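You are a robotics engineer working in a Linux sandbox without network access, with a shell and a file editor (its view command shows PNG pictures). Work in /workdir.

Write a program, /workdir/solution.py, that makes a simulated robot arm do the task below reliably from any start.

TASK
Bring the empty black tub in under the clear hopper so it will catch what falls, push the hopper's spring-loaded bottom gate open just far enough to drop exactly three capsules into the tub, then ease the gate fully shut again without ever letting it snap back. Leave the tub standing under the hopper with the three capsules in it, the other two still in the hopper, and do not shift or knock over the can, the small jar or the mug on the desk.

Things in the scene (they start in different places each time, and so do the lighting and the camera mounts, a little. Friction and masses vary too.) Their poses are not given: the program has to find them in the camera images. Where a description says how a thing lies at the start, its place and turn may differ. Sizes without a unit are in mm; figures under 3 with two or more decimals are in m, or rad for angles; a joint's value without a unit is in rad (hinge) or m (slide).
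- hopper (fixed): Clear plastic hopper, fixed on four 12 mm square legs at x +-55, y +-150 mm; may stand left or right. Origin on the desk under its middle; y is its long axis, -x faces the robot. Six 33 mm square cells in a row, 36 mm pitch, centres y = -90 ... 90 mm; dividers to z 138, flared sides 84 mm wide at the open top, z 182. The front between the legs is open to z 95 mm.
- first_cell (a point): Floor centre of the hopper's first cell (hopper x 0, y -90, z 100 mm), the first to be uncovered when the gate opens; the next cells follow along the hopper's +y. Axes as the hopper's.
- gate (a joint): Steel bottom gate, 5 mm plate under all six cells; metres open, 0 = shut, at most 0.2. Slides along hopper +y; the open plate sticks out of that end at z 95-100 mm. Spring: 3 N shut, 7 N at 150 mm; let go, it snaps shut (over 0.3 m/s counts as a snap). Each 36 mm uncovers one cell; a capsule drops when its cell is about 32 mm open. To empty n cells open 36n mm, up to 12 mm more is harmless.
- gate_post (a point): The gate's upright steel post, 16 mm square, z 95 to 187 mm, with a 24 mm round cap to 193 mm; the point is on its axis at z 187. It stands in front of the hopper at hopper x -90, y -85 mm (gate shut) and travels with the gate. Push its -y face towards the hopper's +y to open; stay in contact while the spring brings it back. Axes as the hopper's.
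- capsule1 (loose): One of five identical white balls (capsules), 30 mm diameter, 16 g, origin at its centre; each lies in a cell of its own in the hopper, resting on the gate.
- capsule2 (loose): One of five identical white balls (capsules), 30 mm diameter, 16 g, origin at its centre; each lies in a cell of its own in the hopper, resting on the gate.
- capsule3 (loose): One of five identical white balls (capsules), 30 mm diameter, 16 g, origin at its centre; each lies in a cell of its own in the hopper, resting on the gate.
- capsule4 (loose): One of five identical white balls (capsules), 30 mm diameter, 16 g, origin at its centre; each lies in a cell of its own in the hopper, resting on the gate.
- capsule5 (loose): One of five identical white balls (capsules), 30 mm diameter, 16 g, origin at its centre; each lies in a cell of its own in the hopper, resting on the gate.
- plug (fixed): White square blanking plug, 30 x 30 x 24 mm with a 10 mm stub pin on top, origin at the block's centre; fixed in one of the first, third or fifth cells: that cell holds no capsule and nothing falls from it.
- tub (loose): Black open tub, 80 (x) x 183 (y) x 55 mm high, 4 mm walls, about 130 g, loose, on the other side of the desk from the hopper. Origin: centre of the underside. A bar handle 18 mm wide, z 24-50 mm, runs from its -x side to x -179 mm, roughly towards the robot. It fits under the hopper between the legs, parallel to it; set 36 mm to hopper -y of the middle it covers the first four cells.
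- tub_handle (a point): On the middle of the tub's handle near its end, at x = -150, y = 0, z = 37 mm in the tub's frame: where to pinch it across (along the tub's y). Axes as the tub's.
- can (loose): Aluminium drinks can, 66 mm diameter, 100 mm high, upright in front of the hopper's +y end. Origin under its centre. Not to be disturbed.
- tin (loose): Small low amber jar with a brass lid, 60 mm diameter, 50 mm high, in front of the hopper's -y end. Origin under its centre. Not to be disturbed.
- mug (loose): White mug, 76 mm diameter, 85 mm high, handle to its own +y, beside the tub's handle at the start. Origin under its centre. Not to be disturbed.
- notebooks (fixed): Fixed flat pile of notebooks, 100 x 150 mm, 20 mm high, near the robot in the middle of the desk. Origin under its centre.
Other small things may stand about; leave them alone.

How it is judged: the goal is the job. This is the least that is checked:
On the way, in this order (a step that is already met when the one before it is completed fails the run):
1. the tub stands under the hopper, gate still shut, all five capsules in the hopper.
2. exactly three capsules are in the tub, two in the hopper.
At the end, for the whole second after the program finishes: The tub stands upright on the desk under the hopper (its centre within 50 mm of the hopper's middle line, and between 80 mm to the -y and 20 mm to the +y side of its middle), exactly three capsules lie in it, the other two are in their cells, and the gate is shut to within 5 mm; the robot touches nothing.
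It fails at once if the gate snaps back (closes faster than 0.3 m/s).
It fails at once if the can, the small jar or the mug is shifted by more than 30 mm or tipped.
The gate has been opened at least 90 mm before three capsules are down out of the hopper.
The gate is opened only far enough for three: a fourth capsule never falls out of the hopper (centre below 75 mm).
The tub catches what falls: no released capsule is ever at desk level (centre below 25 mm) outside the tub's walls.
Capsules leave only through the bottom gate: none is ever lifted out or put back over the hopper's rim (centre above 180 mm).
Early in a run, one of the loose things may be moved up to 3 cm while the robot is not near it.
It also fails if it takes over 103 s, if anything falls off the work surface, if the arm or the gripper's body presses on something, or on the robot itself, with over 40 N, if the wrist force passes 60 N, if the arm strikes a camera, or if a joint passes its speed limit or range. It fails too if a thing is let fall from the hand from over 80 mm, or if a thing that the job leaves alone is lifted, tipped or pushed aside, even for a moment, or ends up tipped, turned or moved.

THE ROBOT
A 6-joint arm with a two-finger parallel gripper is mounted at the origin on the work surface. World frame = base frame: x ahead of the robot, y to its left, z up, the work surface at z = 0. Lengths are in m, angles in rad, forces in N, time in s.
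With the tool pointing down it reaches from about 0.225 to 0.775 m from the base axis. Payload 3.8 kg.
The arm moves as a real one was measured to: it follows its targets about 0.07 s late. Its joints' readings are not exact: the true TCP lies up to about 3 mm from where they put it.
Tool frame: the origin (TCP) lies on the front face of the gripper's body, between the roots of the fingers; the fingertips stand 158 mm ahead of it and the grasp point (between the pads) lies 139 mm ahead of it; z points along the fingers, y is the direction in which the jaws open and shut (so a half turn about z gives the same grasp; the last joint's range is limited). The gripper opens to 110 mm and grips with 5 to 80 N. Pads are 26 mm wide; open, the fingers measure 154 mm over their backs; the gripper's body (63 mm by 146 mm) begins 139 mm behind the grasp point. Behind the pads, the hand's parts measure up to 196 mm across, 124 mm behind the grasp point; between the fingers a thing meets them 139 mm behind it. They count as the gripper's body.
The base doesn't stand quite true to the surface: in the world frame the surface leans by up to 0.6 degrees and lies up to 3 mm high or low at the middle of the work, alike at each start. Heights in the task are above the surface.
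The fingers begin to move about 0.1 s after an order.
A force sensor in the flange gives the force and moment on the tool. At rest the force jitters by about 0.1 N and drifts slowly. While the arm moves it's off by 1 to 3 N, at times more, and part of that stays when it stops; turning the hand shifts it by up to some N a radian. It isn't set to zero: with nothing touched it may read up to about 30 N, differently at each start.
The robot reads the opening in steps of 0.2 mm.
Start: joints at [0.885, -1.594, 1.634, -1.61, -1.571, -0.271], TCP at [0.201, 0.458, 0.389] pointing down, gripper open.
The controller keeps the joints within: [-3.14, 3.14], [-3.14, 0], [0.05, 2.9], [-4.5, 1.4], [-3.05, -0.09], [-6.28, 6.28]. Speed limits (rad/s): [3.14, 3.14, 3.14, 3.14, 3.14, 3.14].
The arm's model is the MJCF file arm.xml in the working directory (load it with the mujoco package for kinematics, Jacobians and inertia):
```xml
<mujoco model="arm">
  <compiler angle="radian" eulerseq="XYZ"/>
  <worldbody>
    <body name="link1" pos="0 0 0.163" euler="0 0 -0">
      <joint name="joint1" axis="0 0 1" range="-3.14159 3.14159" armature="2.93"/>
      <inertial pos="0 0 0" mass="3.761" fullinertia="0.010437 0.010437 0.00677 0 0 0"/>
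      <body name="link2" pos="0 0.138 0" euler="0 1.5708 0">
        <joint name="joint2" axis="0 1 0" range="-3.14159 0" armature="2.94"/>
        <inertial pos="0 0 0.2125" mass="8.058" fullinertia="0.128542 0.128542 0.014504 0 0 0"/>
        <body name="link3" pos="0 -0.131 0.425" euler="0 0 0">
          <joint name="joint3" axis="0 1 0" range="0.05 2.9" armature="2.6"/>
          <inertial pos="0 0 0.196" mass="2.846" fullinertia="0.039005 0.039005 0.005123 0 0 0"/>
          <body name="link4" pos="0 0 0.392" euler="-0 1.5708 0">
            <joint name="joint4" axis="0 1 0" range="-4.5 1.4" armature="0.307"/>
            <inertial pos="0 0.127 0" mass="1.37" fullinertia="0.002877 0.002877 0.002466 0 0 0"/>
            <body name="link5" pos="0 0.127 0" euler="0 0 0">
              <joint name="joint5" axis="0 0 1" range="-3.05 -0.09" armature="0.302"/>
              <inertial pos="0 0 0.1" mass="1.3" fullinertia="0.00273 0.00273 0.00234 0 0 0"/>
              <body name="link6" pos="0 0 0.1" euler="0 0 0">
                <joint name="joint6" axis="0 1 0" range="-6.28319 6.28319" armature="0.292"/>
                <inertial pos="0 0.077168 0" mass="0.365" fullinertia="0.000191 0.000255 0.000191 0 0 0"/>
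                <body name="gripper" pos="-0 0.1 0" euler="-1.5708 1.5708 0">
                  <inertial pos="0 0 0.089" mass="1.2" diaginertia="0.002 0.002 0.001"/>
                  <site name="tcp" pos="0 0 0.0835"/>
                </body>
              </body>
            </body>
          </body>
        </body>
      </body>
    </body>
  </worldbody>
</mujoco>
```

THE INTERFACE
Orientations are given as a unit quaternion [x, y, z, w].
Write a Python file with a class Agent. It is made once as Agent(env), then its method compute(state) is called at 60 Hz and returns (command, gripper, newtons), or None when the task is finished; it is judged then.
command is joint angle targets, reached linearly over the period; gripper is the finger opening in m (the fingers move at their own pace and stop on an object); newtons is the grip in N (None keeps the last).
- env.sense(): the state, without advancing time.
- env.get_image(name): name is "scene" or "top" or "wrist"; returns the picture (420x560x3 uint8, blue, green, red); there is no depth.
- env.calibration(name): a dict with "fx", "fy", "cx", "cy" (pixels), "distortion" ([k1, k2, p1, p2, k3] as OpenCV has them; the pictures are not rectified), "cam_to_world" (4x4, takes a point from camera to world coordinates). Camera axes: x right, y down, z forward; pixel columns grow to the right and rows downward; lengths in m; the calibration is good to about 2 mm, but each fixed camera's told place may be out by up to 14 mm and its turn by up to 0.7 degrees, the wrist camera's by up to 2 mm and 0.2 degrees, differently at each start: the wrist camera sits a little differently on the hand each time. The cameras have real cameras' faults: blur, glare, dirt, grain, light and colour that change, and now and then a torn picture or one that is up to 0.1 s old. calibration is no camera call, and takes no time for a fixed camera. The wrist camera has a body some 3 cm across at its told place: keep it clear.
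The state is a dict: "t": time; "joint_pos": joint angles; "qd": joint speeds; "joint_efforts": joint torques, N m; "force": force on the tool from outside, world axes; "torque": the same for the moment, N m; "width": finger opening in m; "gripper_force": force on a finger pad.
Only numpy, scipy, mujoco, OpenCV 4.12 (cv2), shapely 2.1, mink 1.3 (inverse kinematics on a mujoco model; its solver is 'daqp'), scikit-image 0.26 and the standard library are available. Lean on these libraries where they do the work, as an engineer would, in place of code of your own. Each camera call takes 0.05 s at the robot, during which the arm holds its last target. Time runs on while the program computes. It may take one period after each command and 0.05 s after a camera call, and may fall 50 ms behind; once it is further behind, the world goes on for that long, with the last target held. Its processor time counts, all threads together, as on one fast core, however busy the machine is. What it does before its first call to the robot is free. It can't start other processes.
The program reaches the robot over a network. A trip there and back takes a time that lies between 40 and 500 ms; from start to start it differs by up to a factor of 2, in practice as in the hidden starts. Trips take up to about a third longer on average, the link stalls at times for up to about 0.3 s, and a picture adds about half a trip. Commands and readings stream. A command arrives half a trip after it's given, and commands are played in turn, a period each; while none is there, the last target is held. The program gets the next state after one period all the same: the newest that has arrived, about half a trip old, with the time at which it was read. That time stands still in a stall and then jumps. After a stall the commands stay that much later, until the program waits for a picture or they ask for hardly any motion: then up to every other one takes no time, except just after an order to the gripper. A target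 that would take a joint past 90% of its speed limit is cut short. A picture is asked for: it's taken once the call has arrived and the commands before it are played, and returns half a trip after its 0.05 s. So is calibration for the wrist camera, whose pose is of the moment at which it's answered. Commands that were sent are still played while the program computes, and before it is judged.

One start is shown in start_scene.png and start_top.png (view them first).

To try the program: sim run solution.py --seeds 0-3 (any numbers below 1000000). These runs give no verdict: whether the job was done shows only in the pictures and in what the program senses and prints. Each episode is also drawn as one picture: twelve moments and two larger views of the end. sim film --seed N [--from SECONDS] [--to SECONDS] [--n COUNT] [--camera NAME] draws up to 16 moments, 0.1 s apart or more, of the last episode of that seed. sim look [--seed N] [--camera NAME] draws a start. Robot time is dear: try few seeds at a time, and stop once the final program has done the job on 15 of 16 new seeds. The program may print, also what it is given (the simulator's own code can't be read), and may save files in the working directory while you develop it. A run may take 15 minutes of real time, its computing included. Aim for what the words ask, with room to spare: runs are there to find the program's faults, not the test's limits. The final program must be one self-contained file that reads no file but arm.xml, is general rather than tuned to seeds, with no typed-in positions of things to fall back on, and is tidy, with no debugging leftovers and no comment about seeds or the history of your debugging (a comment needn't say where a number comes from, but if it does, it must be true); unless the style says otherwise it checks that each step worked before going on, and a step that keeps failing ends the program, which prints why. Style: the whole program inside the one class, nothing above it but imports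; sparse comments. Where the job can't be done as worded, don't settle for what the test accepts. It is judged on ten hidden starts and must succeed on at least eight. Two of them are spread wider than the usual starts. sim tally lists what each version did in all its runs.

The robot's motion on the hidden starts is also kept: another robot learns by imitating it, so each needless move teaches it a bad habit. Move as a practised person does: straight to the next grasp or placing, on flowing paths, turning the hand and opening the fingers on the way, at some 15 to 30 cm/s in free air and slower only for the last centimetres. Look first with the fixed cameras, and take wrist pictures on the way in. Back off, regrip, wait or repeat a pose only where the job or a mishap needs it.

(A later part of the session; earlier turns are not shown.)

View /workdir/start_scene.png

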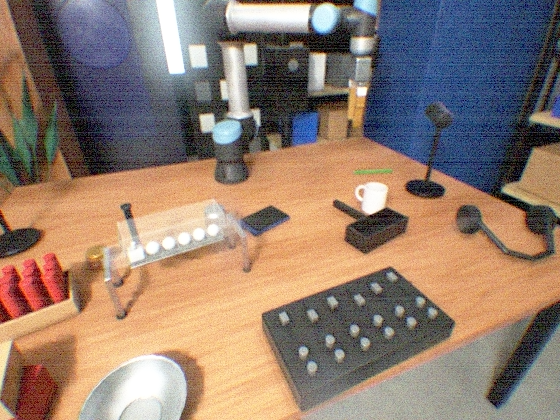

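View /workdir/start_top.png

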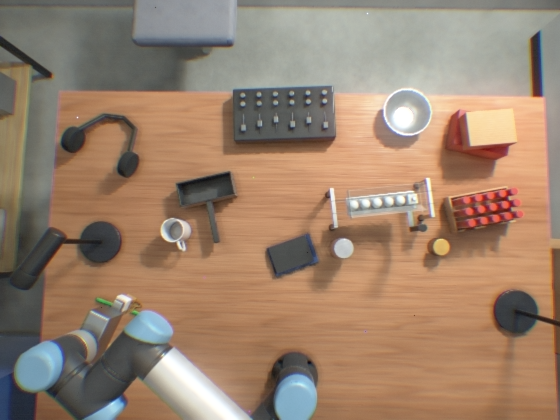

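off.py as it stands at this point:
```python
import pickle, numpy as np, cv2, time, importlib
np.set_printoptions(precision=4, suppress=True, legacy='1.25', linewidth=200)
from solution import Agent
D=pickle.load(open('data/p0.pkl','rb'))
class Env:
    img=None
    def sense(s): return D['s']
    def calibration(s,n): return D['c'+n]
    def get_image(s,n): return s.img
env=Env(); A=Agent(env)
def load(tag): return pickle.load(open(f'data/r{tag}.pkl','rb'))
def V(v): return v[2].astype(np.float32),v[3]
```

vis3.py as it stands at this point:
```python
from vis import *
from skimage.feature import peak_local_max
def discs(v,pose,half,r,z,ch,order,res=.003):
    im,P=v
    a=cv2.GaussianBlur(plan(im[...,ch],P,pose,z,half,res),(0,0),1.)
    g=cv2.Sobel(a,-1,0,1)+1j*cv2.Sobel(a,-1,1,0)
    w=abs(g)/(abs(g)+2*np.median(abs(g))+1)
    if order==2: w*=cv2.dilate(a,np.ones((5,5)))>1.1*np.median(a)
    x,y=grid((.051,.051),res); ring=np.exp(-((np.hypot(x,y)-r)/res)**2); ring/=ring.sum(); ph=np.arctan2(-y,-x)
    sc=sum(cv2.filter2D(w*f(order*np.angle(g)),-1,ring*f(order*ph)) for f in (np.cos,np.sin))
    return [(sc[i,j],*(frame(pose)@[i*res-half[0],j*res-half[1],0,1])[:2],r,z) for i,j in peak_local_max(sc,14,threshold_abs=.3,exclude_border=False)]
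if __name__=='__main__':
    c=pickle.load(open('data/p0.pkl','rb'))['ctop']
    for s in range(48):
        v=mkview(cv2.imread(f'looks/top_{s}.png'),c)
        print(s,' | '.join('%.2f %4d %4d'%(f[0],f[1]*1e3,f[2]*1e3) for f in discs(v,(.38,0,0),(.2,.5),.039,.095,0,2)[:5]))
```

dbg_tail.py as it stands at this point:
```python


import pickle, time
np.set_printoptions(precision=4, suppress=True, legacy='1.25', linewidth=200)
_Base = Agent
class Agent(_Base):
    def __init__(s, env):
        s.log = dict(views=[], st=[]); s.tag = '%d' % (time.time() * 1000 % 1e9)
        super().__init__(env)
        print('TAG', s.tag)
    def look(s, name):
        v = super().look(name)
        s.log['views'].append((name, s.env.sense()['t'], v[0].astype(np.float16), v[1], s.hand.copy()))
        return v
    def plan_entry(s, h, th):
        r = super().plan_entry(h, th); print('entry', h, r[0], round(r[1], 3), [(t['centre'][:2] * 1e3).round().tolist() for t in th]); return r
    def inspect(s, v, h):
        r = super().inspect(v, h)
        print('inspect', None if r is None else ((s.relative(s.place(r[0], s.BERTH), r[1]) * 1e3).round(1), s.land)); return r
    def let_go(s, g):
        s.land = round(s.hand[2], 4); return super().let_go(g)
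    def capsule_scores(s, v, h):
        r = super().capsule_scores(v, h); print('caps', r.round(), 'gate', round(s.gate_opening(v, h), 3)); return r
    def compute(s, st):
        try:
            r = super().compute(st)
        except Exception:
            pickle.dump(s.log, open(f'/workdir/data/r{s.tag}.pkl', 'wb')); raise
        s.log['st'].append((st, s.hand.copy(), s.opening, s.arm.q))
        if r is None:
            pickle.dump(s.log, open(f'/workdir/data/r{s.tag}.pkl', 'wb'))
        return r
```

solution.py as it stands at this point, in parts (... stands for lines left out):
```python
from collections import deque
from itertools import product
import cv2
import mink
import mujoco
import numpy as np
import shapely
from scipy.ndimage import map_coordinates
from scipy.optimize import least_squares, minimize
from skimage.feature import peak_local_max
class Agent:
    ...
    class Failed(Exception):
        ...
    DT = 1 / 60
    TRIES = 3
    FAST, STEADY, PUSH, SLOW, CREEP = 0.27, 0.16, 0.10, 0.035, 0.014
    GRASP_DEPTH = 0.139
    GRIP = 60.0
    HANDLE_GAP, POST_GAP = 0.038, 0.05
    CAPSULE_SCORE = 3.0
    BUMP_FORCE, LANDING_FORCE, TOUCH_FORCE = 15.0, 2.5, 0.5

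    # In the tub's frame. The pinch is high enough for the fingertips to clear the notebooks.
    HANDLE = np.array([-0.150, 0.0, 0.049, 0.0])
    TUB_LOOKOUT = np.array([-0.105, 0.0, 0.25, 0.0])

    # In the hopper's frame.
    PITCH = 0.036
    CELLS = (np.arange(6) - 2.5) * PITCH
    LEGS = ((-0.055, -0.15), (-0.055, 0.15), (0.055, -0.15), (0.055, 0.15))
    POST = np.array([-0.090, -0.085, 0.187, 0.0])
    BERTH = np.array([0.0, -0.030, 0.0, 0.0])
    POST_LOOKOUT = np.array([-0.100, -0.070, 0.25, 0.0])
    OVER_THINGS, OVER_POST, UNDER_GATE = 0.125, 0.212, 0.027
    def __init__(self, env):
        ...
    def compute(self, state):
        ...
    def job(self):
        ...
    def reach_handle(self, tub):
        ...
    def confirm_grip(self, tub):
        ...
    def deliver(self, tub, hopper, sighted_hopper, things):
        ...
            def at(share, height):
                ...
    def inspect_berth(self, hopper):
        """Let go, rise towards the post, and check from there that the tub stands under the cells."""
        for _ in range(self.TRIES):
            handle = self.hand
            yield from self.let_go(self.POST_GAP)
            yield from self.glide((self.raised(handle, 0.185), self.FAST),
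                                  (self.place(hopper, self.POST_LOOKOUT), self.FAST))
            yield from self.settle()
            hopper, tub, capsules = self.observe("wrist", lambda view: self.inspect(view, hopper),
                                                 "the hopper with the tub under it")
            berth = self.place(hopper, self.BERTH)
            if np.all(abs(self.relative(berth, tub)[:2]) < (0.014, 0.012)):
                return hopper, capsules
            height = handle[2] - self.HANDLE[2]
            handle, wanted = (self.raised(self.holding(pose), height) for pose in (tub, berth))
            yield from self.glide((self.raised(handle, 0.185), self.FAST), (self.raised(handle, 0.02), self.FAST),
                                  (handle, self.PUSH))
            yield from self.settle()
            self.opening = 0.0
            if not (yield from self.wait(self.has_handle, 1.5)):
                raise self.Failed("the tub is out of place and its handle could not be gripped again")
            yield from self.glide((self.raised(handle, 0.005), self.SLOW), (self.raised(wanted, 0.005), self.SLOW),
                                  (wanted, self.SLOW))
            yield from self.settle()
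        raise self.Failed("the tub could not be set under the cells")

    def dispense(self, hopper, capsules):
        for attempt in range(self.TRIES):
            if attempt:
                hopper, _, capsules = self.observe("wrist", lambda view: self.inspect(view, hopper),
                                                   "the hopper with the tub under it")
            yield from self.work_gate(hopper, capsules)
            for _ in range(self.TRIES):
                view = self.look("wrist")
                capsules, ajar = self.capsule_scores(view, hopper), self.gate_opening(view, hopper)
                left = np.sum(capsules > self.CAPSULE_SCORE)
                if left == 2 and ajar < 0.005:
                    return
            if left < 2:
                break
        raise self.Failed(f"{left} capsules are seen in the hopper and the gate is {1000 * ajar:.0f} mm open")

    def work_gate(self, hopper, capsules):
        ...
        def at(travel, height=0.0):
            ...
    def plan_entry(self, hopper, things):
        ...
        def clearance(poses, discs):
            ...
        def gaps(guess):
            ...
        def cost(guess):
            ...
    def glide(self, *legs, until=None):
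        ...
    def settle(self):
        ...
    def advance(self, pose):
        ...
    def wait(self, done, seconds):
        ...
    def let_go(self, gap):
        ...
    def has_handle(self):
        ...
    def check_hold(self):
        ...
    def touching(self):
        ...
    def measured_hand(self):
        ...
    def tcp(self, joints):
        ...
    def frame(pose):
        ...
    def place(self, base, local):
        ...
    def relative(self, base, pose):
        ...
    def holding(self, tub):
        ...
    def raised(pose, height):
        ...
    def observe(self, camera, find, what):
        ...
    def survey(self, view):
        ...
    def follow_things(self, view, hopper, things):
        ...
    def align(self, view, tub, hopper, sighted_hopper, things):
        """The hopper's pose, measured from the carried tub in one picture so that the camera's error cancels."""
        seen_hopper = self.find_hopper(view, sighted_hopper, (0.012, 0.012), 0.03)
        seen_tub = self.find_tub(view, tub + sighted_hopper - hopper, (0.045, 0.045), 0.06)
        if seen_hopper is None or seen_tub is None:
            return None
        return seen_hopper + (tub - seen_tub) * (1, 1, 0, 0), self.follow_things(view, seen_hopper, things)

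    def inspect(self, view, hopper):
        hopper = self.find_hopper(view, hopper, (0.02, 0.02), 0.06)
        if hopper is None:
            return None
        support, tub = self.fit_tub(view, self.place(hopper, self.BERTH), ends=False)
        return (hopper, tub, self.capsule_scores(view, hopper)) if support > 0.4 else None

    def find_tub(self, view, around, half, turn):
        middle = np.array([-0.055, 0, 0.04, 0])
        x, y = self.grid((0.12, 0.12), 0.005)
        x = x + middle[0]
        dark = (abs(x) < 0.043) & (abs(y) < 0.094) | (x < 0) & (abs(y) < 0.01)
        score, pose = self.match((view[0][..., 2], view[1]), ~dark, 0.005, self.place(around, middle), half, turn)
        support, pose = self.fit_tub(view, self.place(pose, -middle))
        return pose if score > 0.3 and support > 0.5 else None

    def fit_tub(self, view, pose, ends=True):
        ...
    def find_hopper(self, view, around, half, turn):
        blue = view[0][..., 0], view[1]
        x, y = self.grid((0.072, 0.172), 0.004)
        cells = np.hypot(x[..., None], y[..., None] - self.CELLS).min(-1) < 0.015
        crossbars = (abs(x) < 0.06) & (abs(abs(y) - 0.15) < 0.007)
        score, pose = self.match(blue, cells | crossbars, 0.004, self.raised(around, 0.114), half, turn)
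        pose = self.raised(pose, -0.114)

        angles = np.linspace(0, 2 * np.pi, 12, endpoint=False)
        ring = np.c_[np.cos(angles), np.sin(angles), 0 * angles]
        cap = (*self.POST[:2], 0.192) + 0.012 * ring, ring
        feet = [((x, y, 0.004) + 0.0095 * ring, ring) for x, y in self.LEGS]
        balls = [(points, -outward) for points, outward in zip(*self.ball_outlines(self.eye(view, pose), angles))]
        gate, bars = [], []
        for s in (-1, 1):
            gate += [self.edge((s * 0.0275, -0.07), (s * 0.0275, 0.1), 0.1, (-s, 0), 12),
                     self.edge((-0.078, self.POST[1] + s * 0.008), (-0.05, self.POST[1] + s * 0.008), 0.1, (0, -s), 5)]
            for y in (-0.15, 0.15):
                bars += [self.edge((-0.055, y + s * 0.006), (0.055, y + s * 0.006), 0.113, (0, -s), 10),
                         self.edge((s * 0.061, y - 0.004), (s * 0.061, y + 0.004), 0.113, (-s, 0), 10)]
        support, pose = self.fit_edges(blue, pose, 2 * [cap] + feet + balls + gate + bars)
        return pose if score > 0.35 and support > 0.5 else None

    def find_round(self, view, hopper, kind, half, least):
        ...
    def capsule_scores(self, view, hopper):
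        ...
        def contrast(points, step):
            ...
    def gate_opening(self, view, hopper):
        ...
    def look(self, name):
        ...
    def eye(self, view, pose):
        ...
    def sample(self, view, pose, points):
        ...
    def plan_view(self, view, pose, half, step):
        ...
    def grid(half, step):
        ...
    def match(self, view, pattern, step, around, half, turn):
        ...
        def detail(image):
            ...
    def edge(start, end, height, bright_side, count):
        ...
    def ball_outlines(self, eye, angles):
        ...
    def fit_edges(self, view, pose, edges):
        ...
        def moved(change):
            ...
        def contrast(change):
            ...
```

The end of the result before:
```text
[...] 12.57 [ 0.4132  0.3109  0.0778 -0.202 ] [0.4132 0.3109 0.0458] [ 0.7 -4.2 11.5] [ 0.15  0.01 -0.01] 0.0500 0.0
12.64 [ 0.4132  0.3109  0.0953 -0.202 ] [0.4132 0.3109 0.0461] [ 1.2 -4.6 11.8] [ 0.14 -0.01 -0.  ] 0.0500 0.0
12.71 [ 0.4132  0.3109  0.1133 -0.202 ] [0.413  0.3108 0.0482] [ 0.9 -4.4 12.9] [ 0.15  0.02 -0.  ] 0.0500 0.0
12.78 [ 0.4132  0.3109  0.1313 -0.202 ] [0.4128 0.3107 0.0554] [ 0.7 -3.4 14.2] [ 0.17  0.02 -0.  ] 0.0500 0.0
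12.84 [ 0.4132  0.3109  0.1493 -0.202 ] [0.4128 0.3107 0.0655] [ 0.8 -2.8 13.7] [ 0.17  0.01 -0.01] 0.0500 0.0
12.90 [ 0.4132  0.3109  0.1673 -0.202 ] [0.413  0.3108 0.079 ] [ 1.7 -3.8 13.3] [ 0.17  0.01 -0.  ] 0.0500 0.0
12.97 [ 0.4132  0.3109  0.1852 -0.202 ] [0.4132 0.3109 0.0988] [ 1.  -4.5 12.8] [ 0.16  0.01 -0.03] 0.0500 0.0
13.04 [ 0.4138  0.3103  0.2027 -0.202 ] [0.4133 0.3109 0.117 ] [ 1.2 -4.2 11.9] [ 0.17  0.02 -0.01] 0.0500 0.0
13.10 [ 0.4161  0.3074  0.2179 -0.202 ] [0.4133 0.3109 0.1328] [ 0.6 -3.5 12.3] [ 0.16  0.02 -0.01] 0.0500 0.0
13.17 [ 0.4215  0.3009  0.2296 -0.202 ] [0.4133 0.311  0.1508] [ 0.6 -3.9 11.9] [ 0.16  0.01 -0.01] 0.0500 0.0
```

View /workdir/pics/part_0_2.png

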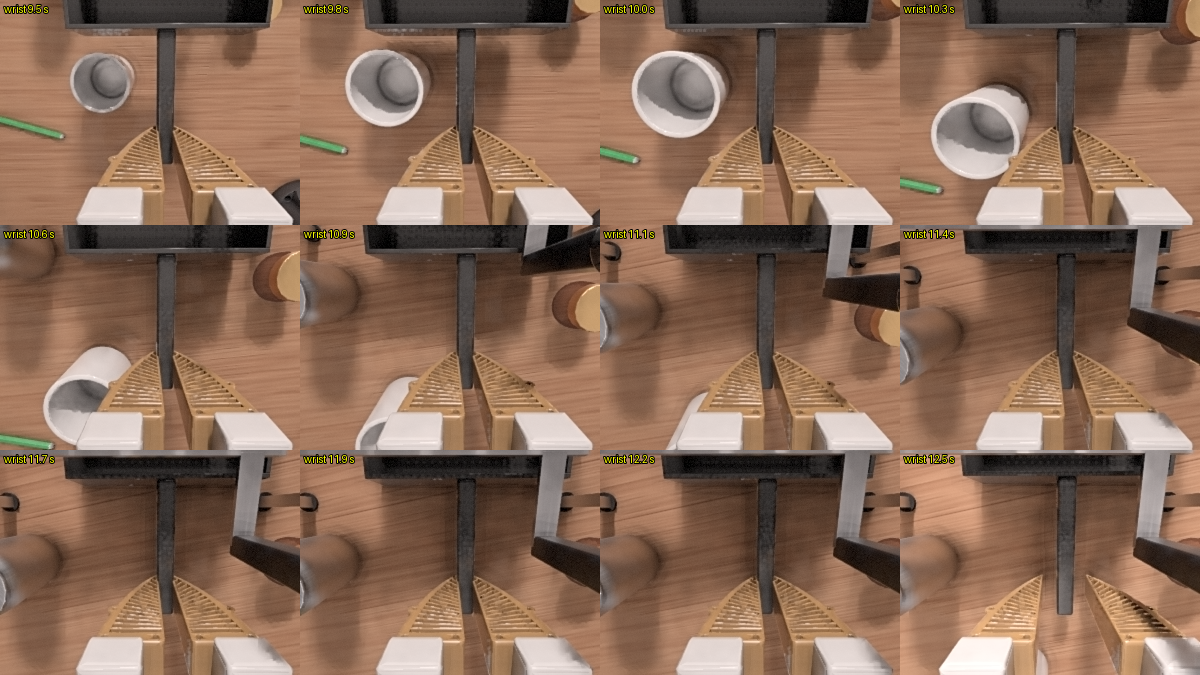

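```bash
cd /workdir; python - <<'E'
s=open('solution.py').read()
def sub(a,b,new):
    global s
    i=s.index(a); j=s.index(b,i); s=s[:i]+new+s[j:]
sub('''    def inspect(self''','''    def find_tub''','''    def inspect(self, view, hopper, tub):
        """The hopper, the tub under it and the capsule scores. A tub too hidden to fit stands where it was let go."""
        hopper = self.find_hopper(view, hopper, (0.02, 0.02), 0.06)
        if hopper is None:
            return None
        support, seen_tub = self.fit_tub(view, tub, ends=False)
        return hopper, seen_tub if support > 0.55 else tub, self.capsule_scores(view, hopper)

''')
s=s.replace('''            hopper, tub, capsules = self.observe("wrist", lambda view: self.inspect(view, hopper),
                                                 "the hopper with the tub under it")
''','''            tub = self.place(handle, -self.HANDLE) * (1, 1, 0, 1)
            hopper, tub, capsules = self.observe("wrist", lambda view: self.inspect(view, hopper, tub), "the hopper")
''')
s=s.replace('''                hopper, _, capsules = self.observe("wrist", lambda view: self.inspect(view, hopper),
                                                   "the hopper with the tub under it")
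''','''                hopper = self.observe("wrist", lambda view: self.find_hopper(view, hopper, (0.02, 0.02), 0.06),
                                      "the hopper")
''')
s=s.replace("score > 0.3 and support > 0.5","score > 0.25 and support > 0.45").replace("score > 0.35 and support > 0.5","score > 0.3 and support > 0.45")
s=s.replace("= 15.0, 2.5, 0.5","= 18.0, 2.5, 0.5")
open('solution.py','w').write(s)
E
sed -i 's/def inspect(s, v, h):/def inspect(s, v, h, t):/; s/super().inspect(v, h)/super().inspect(v, h, t)/' dbg_tail.py
cat > t7.py <<'E'
from off import *
res=[]
def match(view,pattern,step,around,half,turn):
    d=lambda i:cv2.GaussianBlur(i,(0,0),.7)-cv2.GaussianBlur(i,(0,0),4.5)
    s,p=Agent.match(A,view,pattern,step,around,half,turn); pt=d(pattern.astype(np.float32)); ext=(np.array(pt.shape)-1)*step/2+half; b=0
    for a in np.linspace(-turn,turn,2*int(np.ceil(turn/.06))+1):
        pose=np.add(around,(0,0,0,a)); r=cv2.matchTemplate(d(A.plan_view(view,pose,ext,step)),pt,cv2.TM_CCOEFF_NORMED)
        l=A.relative(pose,p); i,j=np.indices(r.shape); r[np.hypot(i*step-half[0]-l[0],j*step-half[1]-l[1])<.06]=0; b=max(b,r.max())
    res.append((s,b)); return s,p
A.match=match
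for s in range(48):
    env.img=cv2.imread(f'looks/top_{s}.png'); assert A.survey(A.look('top')) is not None
r=np.array(res).reshape(48,2,2)
for k in (0,1):
    o=np.argsort(r[:,k,0]-r[:,k,1])[:6]; print(o,r[o,k].round(2).tolist())
E
python t7.py; cat solution.py; awk 'length>120' solution.py
```

```text
[20 18  9  5 36 45] [[0.6, 0.46], [0.52, 0.35], [0.52, 0.33], [0.58, 0.38], [0.72, 0.5], [0.6, 0.38]]
[14 46 24 37 32 15] [[0.46, 0.4], [0.51, 0.42], [0.54, 0.44], [0.5, 0.38], [0.56, 0.44], [0.52, 0.38]]
from collections import deque
from itertools import product

import cv2
import mink
import mujoco
import numpy as np
import shapely
from scipy.ndimage import map_coordinates
from scipy.optimize import least_squares, minimize
from skimage.feature import peak_local_max


class Agent:
    """Carries the tub under the hopper, lets three capsules out and eases the gate shut.

    Poses are (x, y, z, yaw). The hand's pose is that of its grasp point, fingers down, camera ahead.
    A view is an undistorted picture with its 3x4 projection from the world.
    """

    class Failed(Exception):
        pass

    DT = 1 / 60
    TRIES = 3
    FAST, STEADY, PUSH, SLOW, CREEP = 0.27, 0.16, 0.10, 0.035, 0.014
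    GRASP_DEPTH = 0.139
    GRIP = 60.0
    HANDLE_GAP, POST_GAP = 0.038, 0.05
    CAPSULE_SCORE = 3.0
    BUMP_FORCE, LANDING_FORCE, TOUCH_FORCE = 18.0, 2.5, 0.5

    # In the tub's frame. The pinch is high enough for the fingertips to clear the notebooks.
    HANDLE = np.array([-0.150, 0.0, 0.049, 0.0])
    TUB_LOOKOUT = np.array([-0.105, 0.0, 0.25, 0.0])

    # In the hopper's frame.
    PITCH = 0.036
    CELLS = (np.arange(6) - 2.5) * PITCH
    LEGS = ((-0.055, -0.15), (-0.055, 0.15), (0.055, -0.15), (0.055, 0.15))
    POST = np.array([-0.090, -0.085, 0.187, 0.0])
    BERTH = np.array([0.0, -0.030, 0.0, 0.0])
    POST_LOOKOUT = np.array([-0.100, -0.070, 0.25, 0.0])
    OVER_THINGS, OVER_POST, UNDER_GATE = 0.125, 0.212, 0.027

    def __init__(self, env):
        cv2.setNumThreads(1)
        self.arm = mink.Configuration(mujoco.MjModel.from_xml_path("arm.xml"))
        self.gauge = mink.Configuration(self.arm.model)
        self.reach = mink.FrameTask("tcp", "site", position_cost=1.0, orientation_cost=0.3)
        self.limits = [mink.ConfigurationLimit(self.arm.model)]
        self.blend = np.hanning(27)[1:-1]

        self.env = env
        self.state = env.sense()
        self.arm.update(np.array(self.state["joint_pos"]))
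        self.cameras = {name: env.calibration(name) for name in ("top", "wrist")}
        self.wrist_mount = np.linalg.inv(self.tcp(self.arm.q)) @ self.cameras["wrist"]["cam_to_world"]
        self.hand = self.measured_hand()
        self.trail = deque([self.hand] * len(self.blend), maxlen=len(self.blend))
        self.opening = self.state["width"]
        self.script = self.job()

    def compute(self, state):
        self.state = state
        try:
            next(self.script)
        except StopIteration:
            return None
        except self.Failed as why:
            print(f"Stopped: {why}.")
            return None
        return self.arm.q, self.opening, self.GRIP

    # The job

    def job(self):
        sighted_hopper, sighted_tub, things = self.observe("top", self.survey, "the hopper and the tub")
        tub = yield from self.reach_handle(sighted_tub)
        things = self.follow_things(self.look("top"), sighted_hopper, things)
        tub = yield from self.confirm_grip(tub)

        # The wrist camera's fix on the tub takes out most of the top camera's error.
        hopper = sighted_hopper + (tub - sighted_tub) * (1, 1, 0, 0)
        hopper = yield from self.deliver(tub, hopper, sighted_hopper, things)
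        hopper, capsules = yield from self.inspect_berth(hopper)
        yield from self.dispense(hopper, capsules)
        print("Done: three capsules let out over the tub, two left in the hopper, gate shut.")

    def reach_handle(self, tub):
        self.opening = self.HANDLE_GAP
        yield from self.glide((self.place(tub, self.TUB_LOOKOUT), self.FAST))
        yield from self.settle()
        tub = self.observe("wrist", lambda view: self.find_tub(view, tub, (0.065, 0.065), 0.4), "the tub")
        handle = self.holding(tub)
        yield from self.glide((self.raised(handle, 0.09), self.FAST), (self.raised(handle, 0.02), self.FAST),
                              (handle, self.PUSH))
        yield from self.settle()
        self.opening = 0.0
        yield
        return tub

    def confirm_grip(self, tub):
        for attempt in range(self.TRIES):
            if attempt:
                yield from self.let_go(self.HANDLE_GAP)
                yield from self.glide((self.raised(self.hand, 0.09), self.FAST))
                tub = yield from self.reach_handle(tub)
            if (yield from self.wait(self.has_handle, 1.5)):
                return tub
        raise self.Failed("the tub's handle could not be gripped")

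    def deliver(self, tub, hopper, sighted_hopper, things):
        """Carry the tub over to the hopper's front, lower it, slide it in and set it down."""
        stage = self.place(hopper, self.raised(self.plan_entry(hopper, things)[0], self.OVER_POST))
        way = (stage - tub) * (1, 1, 0, 1)
        crest = self.raised(tub + way * min(1.0, 0.06 / np.linalg.norm(way[:2])), self.OVER_POST)
        yield from self.glide(*[(self.holding(pose), self.FAST)
                                for pose in (self.raised(tub, self.OVER_THINGS), crest, stage)])
        for _ in range(self.TRIES):
            yield from self.settle()
            self.check_hold()
            hopper, things = self.observe("top", lambda view: self.align(view, stage, hopper, sighted_hopper, things),
                                          "the carried tub beside the hopper")
            entry, room = self.plan_entry(hopper, things)
            if room < 0.003:
                raise self.Failed("there is no room to bring the tub in")

            def at(share, height):
                return self.holding(self.place(hopper, self.raised(entry + share * (self.BERTH - entry), height)))

            force = np.array(self.state["force"])
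            bumped = yield from self.glide(
                (at(0, self.OVER_POST - 0.01), self.STEADY), (at(0, self.UNDER_GATE + 0.025), self.FAST),
                (at(0, self.UNDER_GATE), self.STEADY), (at(0.7, self.UNDER_GATE), self.STEADY),
                (at(1, 0.008), self.PUSH), (at(1, 0.004), self.CREEP),
                until=lambda: np.linalg.norm(self.state["force"] - force) > self.BUMP_FORCE)
            if not bumped:
                landed = max(force[2], self.state["force"][2]) + self.LANDING_FORCE
                yield from self.glide((at(1, -0.011), self.CREEP), until=lambda: self.state["force"][2] > landed)
                self.check_hold()
                return hopper
            out = at(0, 0)
            out[2] = self.hand[2]
            yield from self.glide((out, self.PUSH), (at(0, self.OVER_POST), self.STEADY),
                                  (self.holding(stage), self.STEADY))
        raise self.Failed("the tub keeps bumping into something on its way in")

    def inspect_berth(self, hopper):
        """Let go, rise towards the post, and check from there that the tub stands under the cells."""
        for _ in range(self.TRIES):
            handle = self.hand
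            yield from self.let_go(self.POST_GAP)
            yield from self.glide((self.raised(handle, 0.185), self.FAST),
                                  (self.place(hopper, self.POST_LOOKOUT), self.FAST))
            yield from self.settle()
            tub = self.place(handle, -self.HANDLE) * (1, 1, 0, 1)
            hopper, tub, capsules = self.observe("wrist", lambda view: self.inspect(view, hopper, tub), "the hopper")
            berth = self.place(hopper, self.BERTH)
            if np.all(abs(self.relative(berth, tub)[:2]) < (0.014, 0.012)):
                return hopper, capsules
            height = handle[2] - self.HANDLE[2]
            handle, wanted = (self.raised(self.holding(pose), height) for pose in (tub, berth))
            yield from self.glide((self.raised(handle, 0.185), self.FAST), (self.raised(handle, 0.02), self.FAST),
                                  (handle, self.PUSH))
            yield from self.settle()
            self.opening = 0.0
            if not (yield from self.wait(self.has_handle, 1.5)):
                raise self.Failed("the tub is out of place and its handle could not be gripped again")
            yield from self.glide((self.raised(handle, 0.005), self.SLOW), (self.raised(wanted, 0.005), self.SLOW),
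                                  (wanted, self.SLOW))
            yield from self.settle()
        raise self.Failed("the tub could not be set under the cells")

    def dispense(self, hopper, capsules):
        for attempt in range(self.TRIES):
            if attempt:
                hopper = self.observe("wrist", lambda view: self.find_hopper(view, hopper, (0.02, 0.02), 0.06),
                                      "the hopper")
            yield from self.work_gate(hopper, capsules)
            for _ in range(self.TRIES):
                view = self.look("wrist")
                capsules, ajar = self.capsule_scores(view, hopper), self.gate_opening(view, hopper)
                left = np.sum(capsules > self.CAPSULE_SCORE)
                if left == 2 and ajar < 0.005:
                    return
            if left < 2:
                break
        raise self.Failed(f"{left} capsules are seen in the hopper and the gate is {1000 * ajar:.0f} mm open")

    def work_gate(self, hopper, capsules):
        """Push the gate open, its post loose between the fingers, walk it shut again and rise clear."""
        def at(travel, height=0.0):
            return self.place(hopper, self.POST + (0, travel, height, 0))

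        # The stroke is counted from where the pad first feels the post.
        slack = self.POST_GAP / 2 - 0.008
        shut = None
        for _ in self.glide((at(0, 0.03), self.STEADY), (at(0), self.PUSH), (at(slack + 0.005), self.SLOW),
                            (at(0.08), self.PUSH)):
            if shut is None and self.touching():
                shut = np.clip(self.relative(at(0), self.measured_hand())[1], slack - 0.007, slack + 0.006)
            yield

        if shut is not None:
            # Too short a stroke can be made good, so the fourth cell is opened only if the fifth is no plug.
            cells = 4 if capsules[4] > self.CAPSULE_SCORE and min(capsules[0], capsules[2]) < 0 else 3
            spare = 0.005
            while True:
                yield from self.glide((at(shut + cells * self.PITCH + spare), self.PUSH))
                yield from self.settle()
                capsules = self.capsule_scores(self.look("wrist"), hopper)
                if cells == 3 and capsules[4] > 3 * self.CAPSULE_SCORE:
                    cells = 4
                elif capsules[cells - 1] > 0.7 * capsules[cells] and spare < 0.01:
                    spare = 0.01
                else:
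                    break

        shut = shut or slack
        yield from self.glide((at(shut + 0.015), self.PUSH), (at(shut - 0.008), self.SLOW), (at(0, 0.02), self.PUSH),
                              (self.place(hopper, self.POST_LOOKOUT), self.STEADY))
        yield from self.settle()

    def plan_entry(self, hopper, things):
        """Where to lower the tub, in the hopper's frame, so that it slides to its berth with room; and that room."""
        outline = shapely.union_all([shapely.box(-0.04, -0.0915, 0.04, 0.0915), shapely.box(-0.179, -0.009, 0, 0.009),
                                     shapely.box(-0.163, -0.031, -0.137, 0.031)])
        legs = [(x, y, 0.01) for x, y in self.LEGS]
        standing = np.array(legs + [(*thing["centre"][:2], thing["radius"]) for thing in things])
        post = np.array([(*self.POST[:2], 0.012)])
        shares = np.linspace(0, 1, 16)[:, None]

        def clearance(poses, discs):
            offset = discs[None, :, :2] - poses[:, None, :2]
            local = (offset[..., 0] + 1j * offset[..., 1]) * np.exp(-1j * poses[:, 3:])
            return (shapely.distance(outline, shapely.points(local.real, local.imag)) - discs[:, 2]).ravel()

        def gaps(guess):
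            entry = np.insert(guess, 2, 0.0)
            from_base = np.linalg.norm(self.holding(self.place(hopper, entry))[:2]) - 0.2
            return np.r_[clearance(entry + shares * (self.BERTH - entry), standing),
                         clearance(entry[None], post), from_base]

        def cost(guess):
            return np.r_[np.maximum(0.018 - gaps(guess), 0), (guess - (-0.16, self.BERTH[1], 0)) * (0.1, 0.1, 0.03)]

        fits = []
        for turn in (0.0, 0.3, -0.3):
            fits.append(least_squares(cost, (-0.165, self.BERTH[1], turn), x_scale=(1, 1, 5), max_nfev=20))
            if gaps(fits[-1].x).min() > 0.016:
                break
        best = min(fits, key=lambda fit: fit.cost).x
        return np.insert(best, 2, 0.0), gaps(best).min()

    # Motion and touch

    def glide(self, *legs, until=None):
        """Follow (pose, speed) legs, blended with the moves before and after. Halts and returns True on until()."""
        knots = np.array([self.trail[-1]] + [pose for pose, _ in legs])
        lengths = np.linalg.norm(np.diff(knots, axis=0) * (1, 1, 1, 0.15), axis=1)
        times = np.r_[0, np.cumsum(lengths / [speed for _, speed in legs])]
        for time in np.arange(self.DT, times[-1] + self.DT, self.DT):
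            if until and until():
                self.trail.extend([self.hand] * len(self.blend))
                return True
            self.advance([np.interp(time, times, axis) for axis in knots.T])
            yield
        return False

    def settle(self):
        for _ in range(len(self.blend) + 2):
            self.advance(self.trail[-1])
            yield

    def advance(self, pose):
        self.trail.append(np.array(pose))
        self.hand = np.average(self.trail, axis=0, weights=self.blend)
        target = self.frame(self.raised(self.hand, self.GRASP_DEPTH)) @ np.diag([-1.0, 1, -1, 1])
        self.reach.set_target(mink.SE3.from_matrix(target))
        for _ in range(2):
            speed = mink.solve_ik(self.arm, [self.reach], self.DT, "daqp", damping=1e-6, limits=self.limits)
            self.arm.integrate_inplace(speed, self.DT)

    def wait(self, done, seconds):
        for _ in range(round(seconds / self.DT)):
            if done():
                return True
            yield
        return False

    def let_go(self, gap):
        self.opening = gap
        if not (yield from self.wait(lambda: self.state["width"] > 0.02, 2.0)):
            raise self.Failed("the fingers do not open")

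    def has_handle(self):
        return 0.012 < self.state["width"] < 0.021 and self.state["gripper_force"] > self.GRIP / 2

    def check_hold(self):
        if not self.has_handle():
            raise self.Failed("the tub slipped out of the hand")

    def touching(self):
        return self.state["gripper_force"] > self.TOUCH_FORCE

    def measured_hand(self):
        tcp = self.tcp(self.state["joint_pos"])
        return np.r_[tcp[:3, 3] + self.GRASP_DEPTH * tcp[:3, 2], np.arctan2(-tcp[1, 0], -tcp[0, 0])]

    # Geometry

    def tcp(self, joints):
        self.gauge.update(np.array(joints))
        return self.gauge.get_transform_frame_to_world("tcp", "site").as_matrix()

    @staticmethod
    def frame(pose):
        c, s = np.cos(pose[3]), np.sin(pose[3])
        return np.array([[c, -s, 0, pose[0]], [s, c, 0, pose[1]], [0, 0, 1, pose[2]], [0, 0, 0, 1]])

    def place(self, base, local):
        return np.r_[(self.frame(base) @ np.r_[local[:3], 1])[:3], base[3] + local[3]]

    def relative(self, base, pose):
        return np.r_[np.linalg.solve(self.frame(base), np.r_[pose[:3], 1])[:3], pose[3] - base[3]]

    def holding(self, tub):
        return self.place(tub, self.HANDLE)

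    @staticmethod
    def raised(pose, height):
        return np.add(pose, (0, 0, height, 0))

    # Finding things

    def observe(self, camera, find, what):
        for _ in range(2 * self.TRIES):
            found = find(self.look(camera))
            if found is not None:
                return found
        raise self.Failed(f"the {camera} camera cannot make out {what}")

    def survey(self, view):
        workspace = np.array([0.58, 0, 0, 0])
        hopper = self.find_hopper(view, workspace, (0.24, 0.44), 0.6)
        tub = self.find_tub(view, workspace, (0.24, 0.44), 0.8)
        if hopper is None or tub is None:
            return None
        # These centres, in the hopper's frame, are those of the windows searched.
        can = dict(centre=(-0.14, 0.14, 0.1), radius=0.033, channel=0, hollow=False)
        jar = dict(centre=(-0.14, -0.18, 0.05), radius=0.03, channel=1, hollow=False)
        cup = dict(centre=(-0.24, 0.0, 0.095), radius=0.041, channel=0, hollow=True)
        cans, jars = (self.find_round(view, hopper, kind, (0.075, 0.075), 0.2) for kind in (can, jar))
        if not cans or not jars:
            return None
        cups = [found for found in self.find_round(view, hopper, cup, (0.16, 0.26), 0.55)
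                if np.linalg.norm(np.subtract(found["centre"], cans[0]["centre"])) > 0.05]
        return hopper, tub, [cans[0], jars[0]] + cups

    def follow_things(self, view, hopper, things):
        """Things that are plainly seen get their new places; hidden ones keep their last."""
        return [(self.find_round(view, hopper, thing, (0.039, 0.039), 0.62 if thing["hollow"] else 0.42) or [thing])[0]
                for thing in things]

    def align(self, view, tub, hopper, sighted_hopper, things):
        """The hopper's pose, measured from the carried tub in one picture so that the camera's error cancels."""
        seen_hopper = self.find_hopper(view, sighted_hopper, (0.012, 0.012), 0.03)
        seen_tub = self.find_tub(view, tub + sighted_hopper - hopper, (0.045, 0.045), 0.06)
        if seen_hopper is None or seen_tub is None:
            return None
        return seen_hopper + (tub - seen_tub) * (1, 1, 0, 0), self.follow_things(view, seen_hopper, things)

    def inspect(self, view, hopper, tub):
        """The hopper, the tub under it and the capsule scores. A tub too hidden to fit stands where it was let go."""
        hopper = self.find_hopper(view, hopper, (0.02, 0.02), 0.06)
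        if hopper is None:
            return None
        support, seen_tub = self.fit_tub(view, tub, ends=False)
        return hopper, seen_tub if support > 0.55 else tub, self.capsule_scores(view, hopper)

    def find_tub(self, view, around, half, turn):
        middle = np.array([-0.055, 0, 0.04, 0])
        x, y = self.grid((0.12, 0.12), 0.005)
        x = x + middle[0]
        dark = (abs(x) < 0.043) & (abs(y) < 0.094) | (x < 0) & (abs(y) < 0.01)
        score, pose = self.match((view[0][..., 2], view[1]), ~dark, 0.005, self.place(around, middle), half, turn)
        support, pose = self.fit_tub(view, self.place(pose, -middle))
        return pose if score > 0.25 and support > 0.45 else None

    def fit_tub(self, view, pose, ends=True):
        # From afar only the opening is plainly dark; close up, colour tells the rim from the desk even in shadow.
        if self.eye(view, pose)[2] > 0.7:
            shade, x, y = view[0][..., 2], 0.0365, 0.088
        else:
            shade, x, y = view[0][..., 2] - 0.8 * view[0][..., 0], 0.04, 0.0915
        edges = []
        for s in (-1, 1):
            edges += [self.edge((x, s * 0.005), (x, s * 0.08), 0.055, (1, 0), 12),
                      self.edge((-x, s * 0.02), (-x, s * 0.08), 0.055, (-1, 0), 12),
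                      self.edge((-0.14, s * 0.009), (-0.05, s * 0.009), 0.05, (0, s), 16)]
            if ends:
                edges.append(self.edge((-0.03, s * y), (0.03, s * y), 0.055, (0, s), 16))
        return self.fit_edges((shade, view[1]), pose, edges)

    def find_hopper(self, view, around, half, turn):
        blue = view[0][..., 0], view[1]
        x, y = self.grid((0.072, 0.172), 0.004)
        cells = np.hypot(x[..., None], y[..., None] - self.CELLS).min(-1) < 0.015
        crossbars = (abs(x) < 0.06) & (abs(abs(y) - 0.15) < 0.007)
        score, pose = self.match(blue, cells | crossbars, 0.004, self.raised(around, 0.114), half, turn)
        pose = self.raised(pose, -0.114)

        angles = np.linspace(0, 2 * np.pi, 12, endpoint=False)
        ring = np.c_[np.cos(angles), np.sin(angles), 0 * angles]
        cap = (*self.POST[:2], 0.192) + 0.012 * ring, ring
        feet = [((x, y, 0.004) + 0.0095 * ring, ring) for x, y in self.LEGS]
        balls = [(points, -outward) for points, outward in zip(*self.ball_outlines(self.eye(view, pose), angles))]
        gate, bars = [], []
        for s in (-1, 1):
            gate += [self.edge((s * 0.0275, -0.07), (s * 0.0275, 0.1), 0.1, (-s, 0), 12),
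                     self.edge((-0.078, self.POST[1] + s * 0.008), (-0.05, self.POST[1] + s * 0.008), 0.1, (0, -s), 5)]
            for y in (-0.15, 0.15):
                bars += [self.edge((-0.055, y + s * 0.006), (0.055, y + s * 0.006), 0.113, (0, -s), 10),
                         self.edge((s * 0.061, y - 0.004), (s * 0.061, y + 0.004), 0.113, (-s, 0), 10)]
        support, pose = self.fit_edges(blue, pose, 2 * [cap] + feet + balls + gate + bars)
        return pose if score > 0.3 and support > 0.45 else None

    def find_round(self, view, hopper, kind, half, least):
        """Bright lids or rims like kind around its centre, in the hopper's frame, the best first."""
        step, margin = 0.003, 0.051
        extent = np.add(half, margin)
        plan = self.plan_view((view[0][..., kind["channel"]], view[1]), self.place(hopper, (*kind["centre"], 0)),
                              extent, step)
        plan = cv2.GaussianBlur(plan, (0, 0), 1.0)
        slope = cv2.Sobel(plan, -1, 0, 1) + 1j * cv2.Sobel(plan, -1, 1, 0)
        weight = abs(slope) / (abs(slope) + 2 * np.median(abs(slope)) + 1)
        order = 1
        if kind["hollow"]:
            # A rim has edges of both signs, so the sign is dropped and shadows are told apart by brightness.
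            order = 2
            weight *= cv2.dilate(plan, np.ones((5, 5))) > 1.1 * np.median(plan)
        x, y = self.grid((margin, margin), step)
        ring = np.exp(-((np.hypot(x, y) - kind["radius"] + 0.001) / step) ** 2)
        score = sum(cv2.filter2D(weight * wave(order * np.angle(slope)), -1, ring * wave(order * np.arctan2(-y, -x)))
                    for wave in (np.cos, np.sin)) / ring.sum()
        peaks = peak_local_max(score, 14, threshold_abs=least, exclude_border=round(margin / step))
        return [dict(kind, centre=kind["centre"] + np.r_[peak * step - extent, 0]) for peak in peaks]

    def capsule_scores(self, view, hopper):
        """Per cell, the contrast of a ball's outline less that of the plug's, both taken towards the corners."""
        grey = cv2.GaussianBlur(view[0].mean(2), (0, 0), 0.8), view[1]
        x, y = self.grid((0.0015, 0.0015), 0.00075)
        play = np.c_[x.ravel(), y.ravel(), 0 * x.ravel()][:, None, None]

        def contrast(points, step):
            return self.sample(grey, hopper, points + play - step) - self.sample(grey, hopper, points + play + step)

        arcs = np.pi / 4 + np.arange(4)[:, None] * np.pi / 2 + np.linspace(-0.16, 0.16, 5)
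        points, outward = self.ball_outlines(self.eye(view, hopper), arcs.ravel())
        by_arc = np.sort(contrast(points, 0.0017 * outward).reshape(-1, 6, *arcs.shape).mean(-1))
        ball = by_arc[..., :3].mean(-1).max(0)

        corners = []
        for a, b in product((-1, 1), repeat=2):
            corners += [self.edge((a * 0.015, b * 0.0105), (a * 0.015, b * 0.0135), 0.124, (-a, 0), 3),
                        self.edge((b * 0.0105, a * 0.015), (b * 0.0135, a * 0.015), 0.124, (0, -a), 3)]
        points, inward = (np.vstack(part) for part in zip(*corners))
        plug = contrast(points + self.CELLS[:, None, None] * (0, 1, 0), -0.0013 * inward).mean(-1).max(0)
        return ball - plug

    def gate_opening(self, view, hopper):
        """How far the gate is open, from the bright arm that carries its post."""
        travels = np.arange(-0.01, 0.15, 0.001)
        arm = np.linspace((-0.075, self.POST[1], 0.1), (-0.05, self.POST[1], 0.1), 12)
        blue = cv2.GaussianBlur(view[0][..., 0], (0, 0), 1.0), view[1]
        left, inner_left, inner_right, right = (
            self.sample(blue, hopper, arm + (travels + d)[:, None, None] * (0, 1, 0)).mean(1)
            for d in (-0.01, -0.006, 0.006, 0.01))
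        return travels[np.argmax(np.minimum(inner_left - left, inner_right - right))]

    # Pictures

    def look(self, name):
        image, camera = self.env.get_image(name), self.cameras[name]
        pose = camera["cam_to_world"]
        if name == "wrist":
            pose = self.tcp(self.env.sense()["joint_pos"]) @ self.wrist_mount
        lens = np.array([[camera["fx"], 0, camera["cx"]], [0, camera["fy"], camera["cy"]], [0, 0, 1]])
        maps = cv2.initUndistortRectifyMap(lens, np.array(camera["distortion"]), None, lens, image.shape[1::-1],
                                           cv2.CV_32FC1)
        image = cv2.remap(image, *maps, cv2.INTER_LINEAR, borderMode=cv2.BORDER_REPLICATE).astype(np.float32)
        gain = 120 / float(np.clip(np.median(image[::8, ::8]), 20, 120))
        return image * gain, lens @ np.linalg.inv(pose)[:3]

    def eye(self, view, pose):
        projection = view[1] @ self.frame(pose)
        return np.linalg.solve(projection[:, :3], -projection[:, 3])

    def sample(self, view, pose, points):
        projection = view[1] @ self.frame(pose)
        u, v, w = np.moveaxis(points @ projection[:, :3].T + projection[:, 3], -1, 0)
        return map_coordinates(view[0], [v / w, u / w], order=1, mode="nearest")

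    def plan_view(self, view, pose, half, step):
        """The picture resampled on the level plane through a pose: rows along its x, columns along its y."""
        rows, columns = np.round(2 * np.array(half) / step).astype(int) + 1
        to_plane = np.array([[0, step, -half[0]], [step, 0, -half[1]], [0, 0, 0], [0, 0, 1]])
        return cv2.warpPerspective(view[0], view[1] @ self.frame(pose) @ to_plane, (columns, rows),
                                   flags=cv2.INTER_LINEAR | cv2.WARP_INVERSE_MAP, borderMode=cv2.BORDER_REPLICATE)

    @staticmethod
    def grid(half, step):
        return np.meshgrid(*[np.arange(-h, h + step / 2, step) for h in half], indexing="ij")

    def match(self, view, pattern, step, around, half, turn):
        """The best correlation with the pattern, and its pose, within half and turn of around."""
        def detail(image):
            return cv2.GaussianBlur(image, (0, 0), 0.7) - cv2.GaussianBlur(image, (0, 0), 4.5)

        pattern = detail(pattern.astype(np.float32))
        extent = (np.array(pattern.shape) - 1) * step / 2 + half
        found = []
        for angle in np.linspace(-turn, turn, 2 * int(np.ceil(turn / 0.06)) + 1):
            pose = np.add(around, (0, 0, 0, angle))
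            plan = detail(self.plan_view(view, pose, extent, step))
            _, score, _, (j, i) = cv2.minMaxLoc(cv2.matchTemplate(plan, pattern, cv2.TM_CCOEFF_NORMED))
            found.append((score, self.place(pose, (i * step - half[0], j * step - half[1], 0, 0))))
        return max(found, key=lambda candidate: candidate[0])

    @staticmethod
    def edge(start, end, height, bright_side, count):
        return np.linspace((*start, height), (*end, height), count), np.tile((*bright_side, 0), (count, 1))

    def ball_outlines(self, eye, angles):
        """Points and outward normals on the silhouette of a capsule in each cell."""
        centres = np.array([(0, y, 0.115) for y in self.CELLS])[:, None]
        sight = (eye - centres) / np.linalg.norm(eye - centres, axis=-1, keepdims=True)
        outward = np.cross(sight, np.c_[np.cos(angles), np.sin(angles), 0 * angles])
        outward /= np.linalg.norm(outward, axis=-1, keepdims=True)
        return centres + 0.015 * outward, outward

    def fit_edges(self, view, pose, edges):
        """Shift and turn the pose until the (points, bright side) edges fit; also the share of points that do."""
        points, bright_side = (np.vstack(part) for part in zip(*edges))

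        def moved(change):
            return self.place(pose, (change[0], change[1], 0, 10 * change[2]))

        def contrast(change):
            bright, dark = self.sample(smooth, moved(change), probes)
            return np.arcsinh((bright - dark) / 10)

        pixel = np.linalg.norm(self.eye(view, pose) - points.mean(0)) / self.cameras["top"]["fx"]
        starts = [(x, 0, 0) for x in np.arange(-0.036, 0.037, 0.003)]
        for width in (max(0.0025, pixel), pixel):
            smooth = cv2.GaussianBlur(view[0], (0, 0), 0.8 * width / pixel), view[1]
            probes = points + np.multiply.outer((1.2, -1.2), width * bright_side)
            start = max(starts, key=lambda change: contrast(change).mean())
            simplex = start + np.r_[np.zeros((1, 3)), np.eye(3) * width]
            starts = [minimize(lambda change: -contrast(change).mean(), start, method="Nelder-Mead",
                               options=dict(initial_simplex=simplex, xatol=1e-4, fatol=1e-3)).x]
        return np.mean(contrast(starts[0]) > 0.4), moved(starts[0])
```

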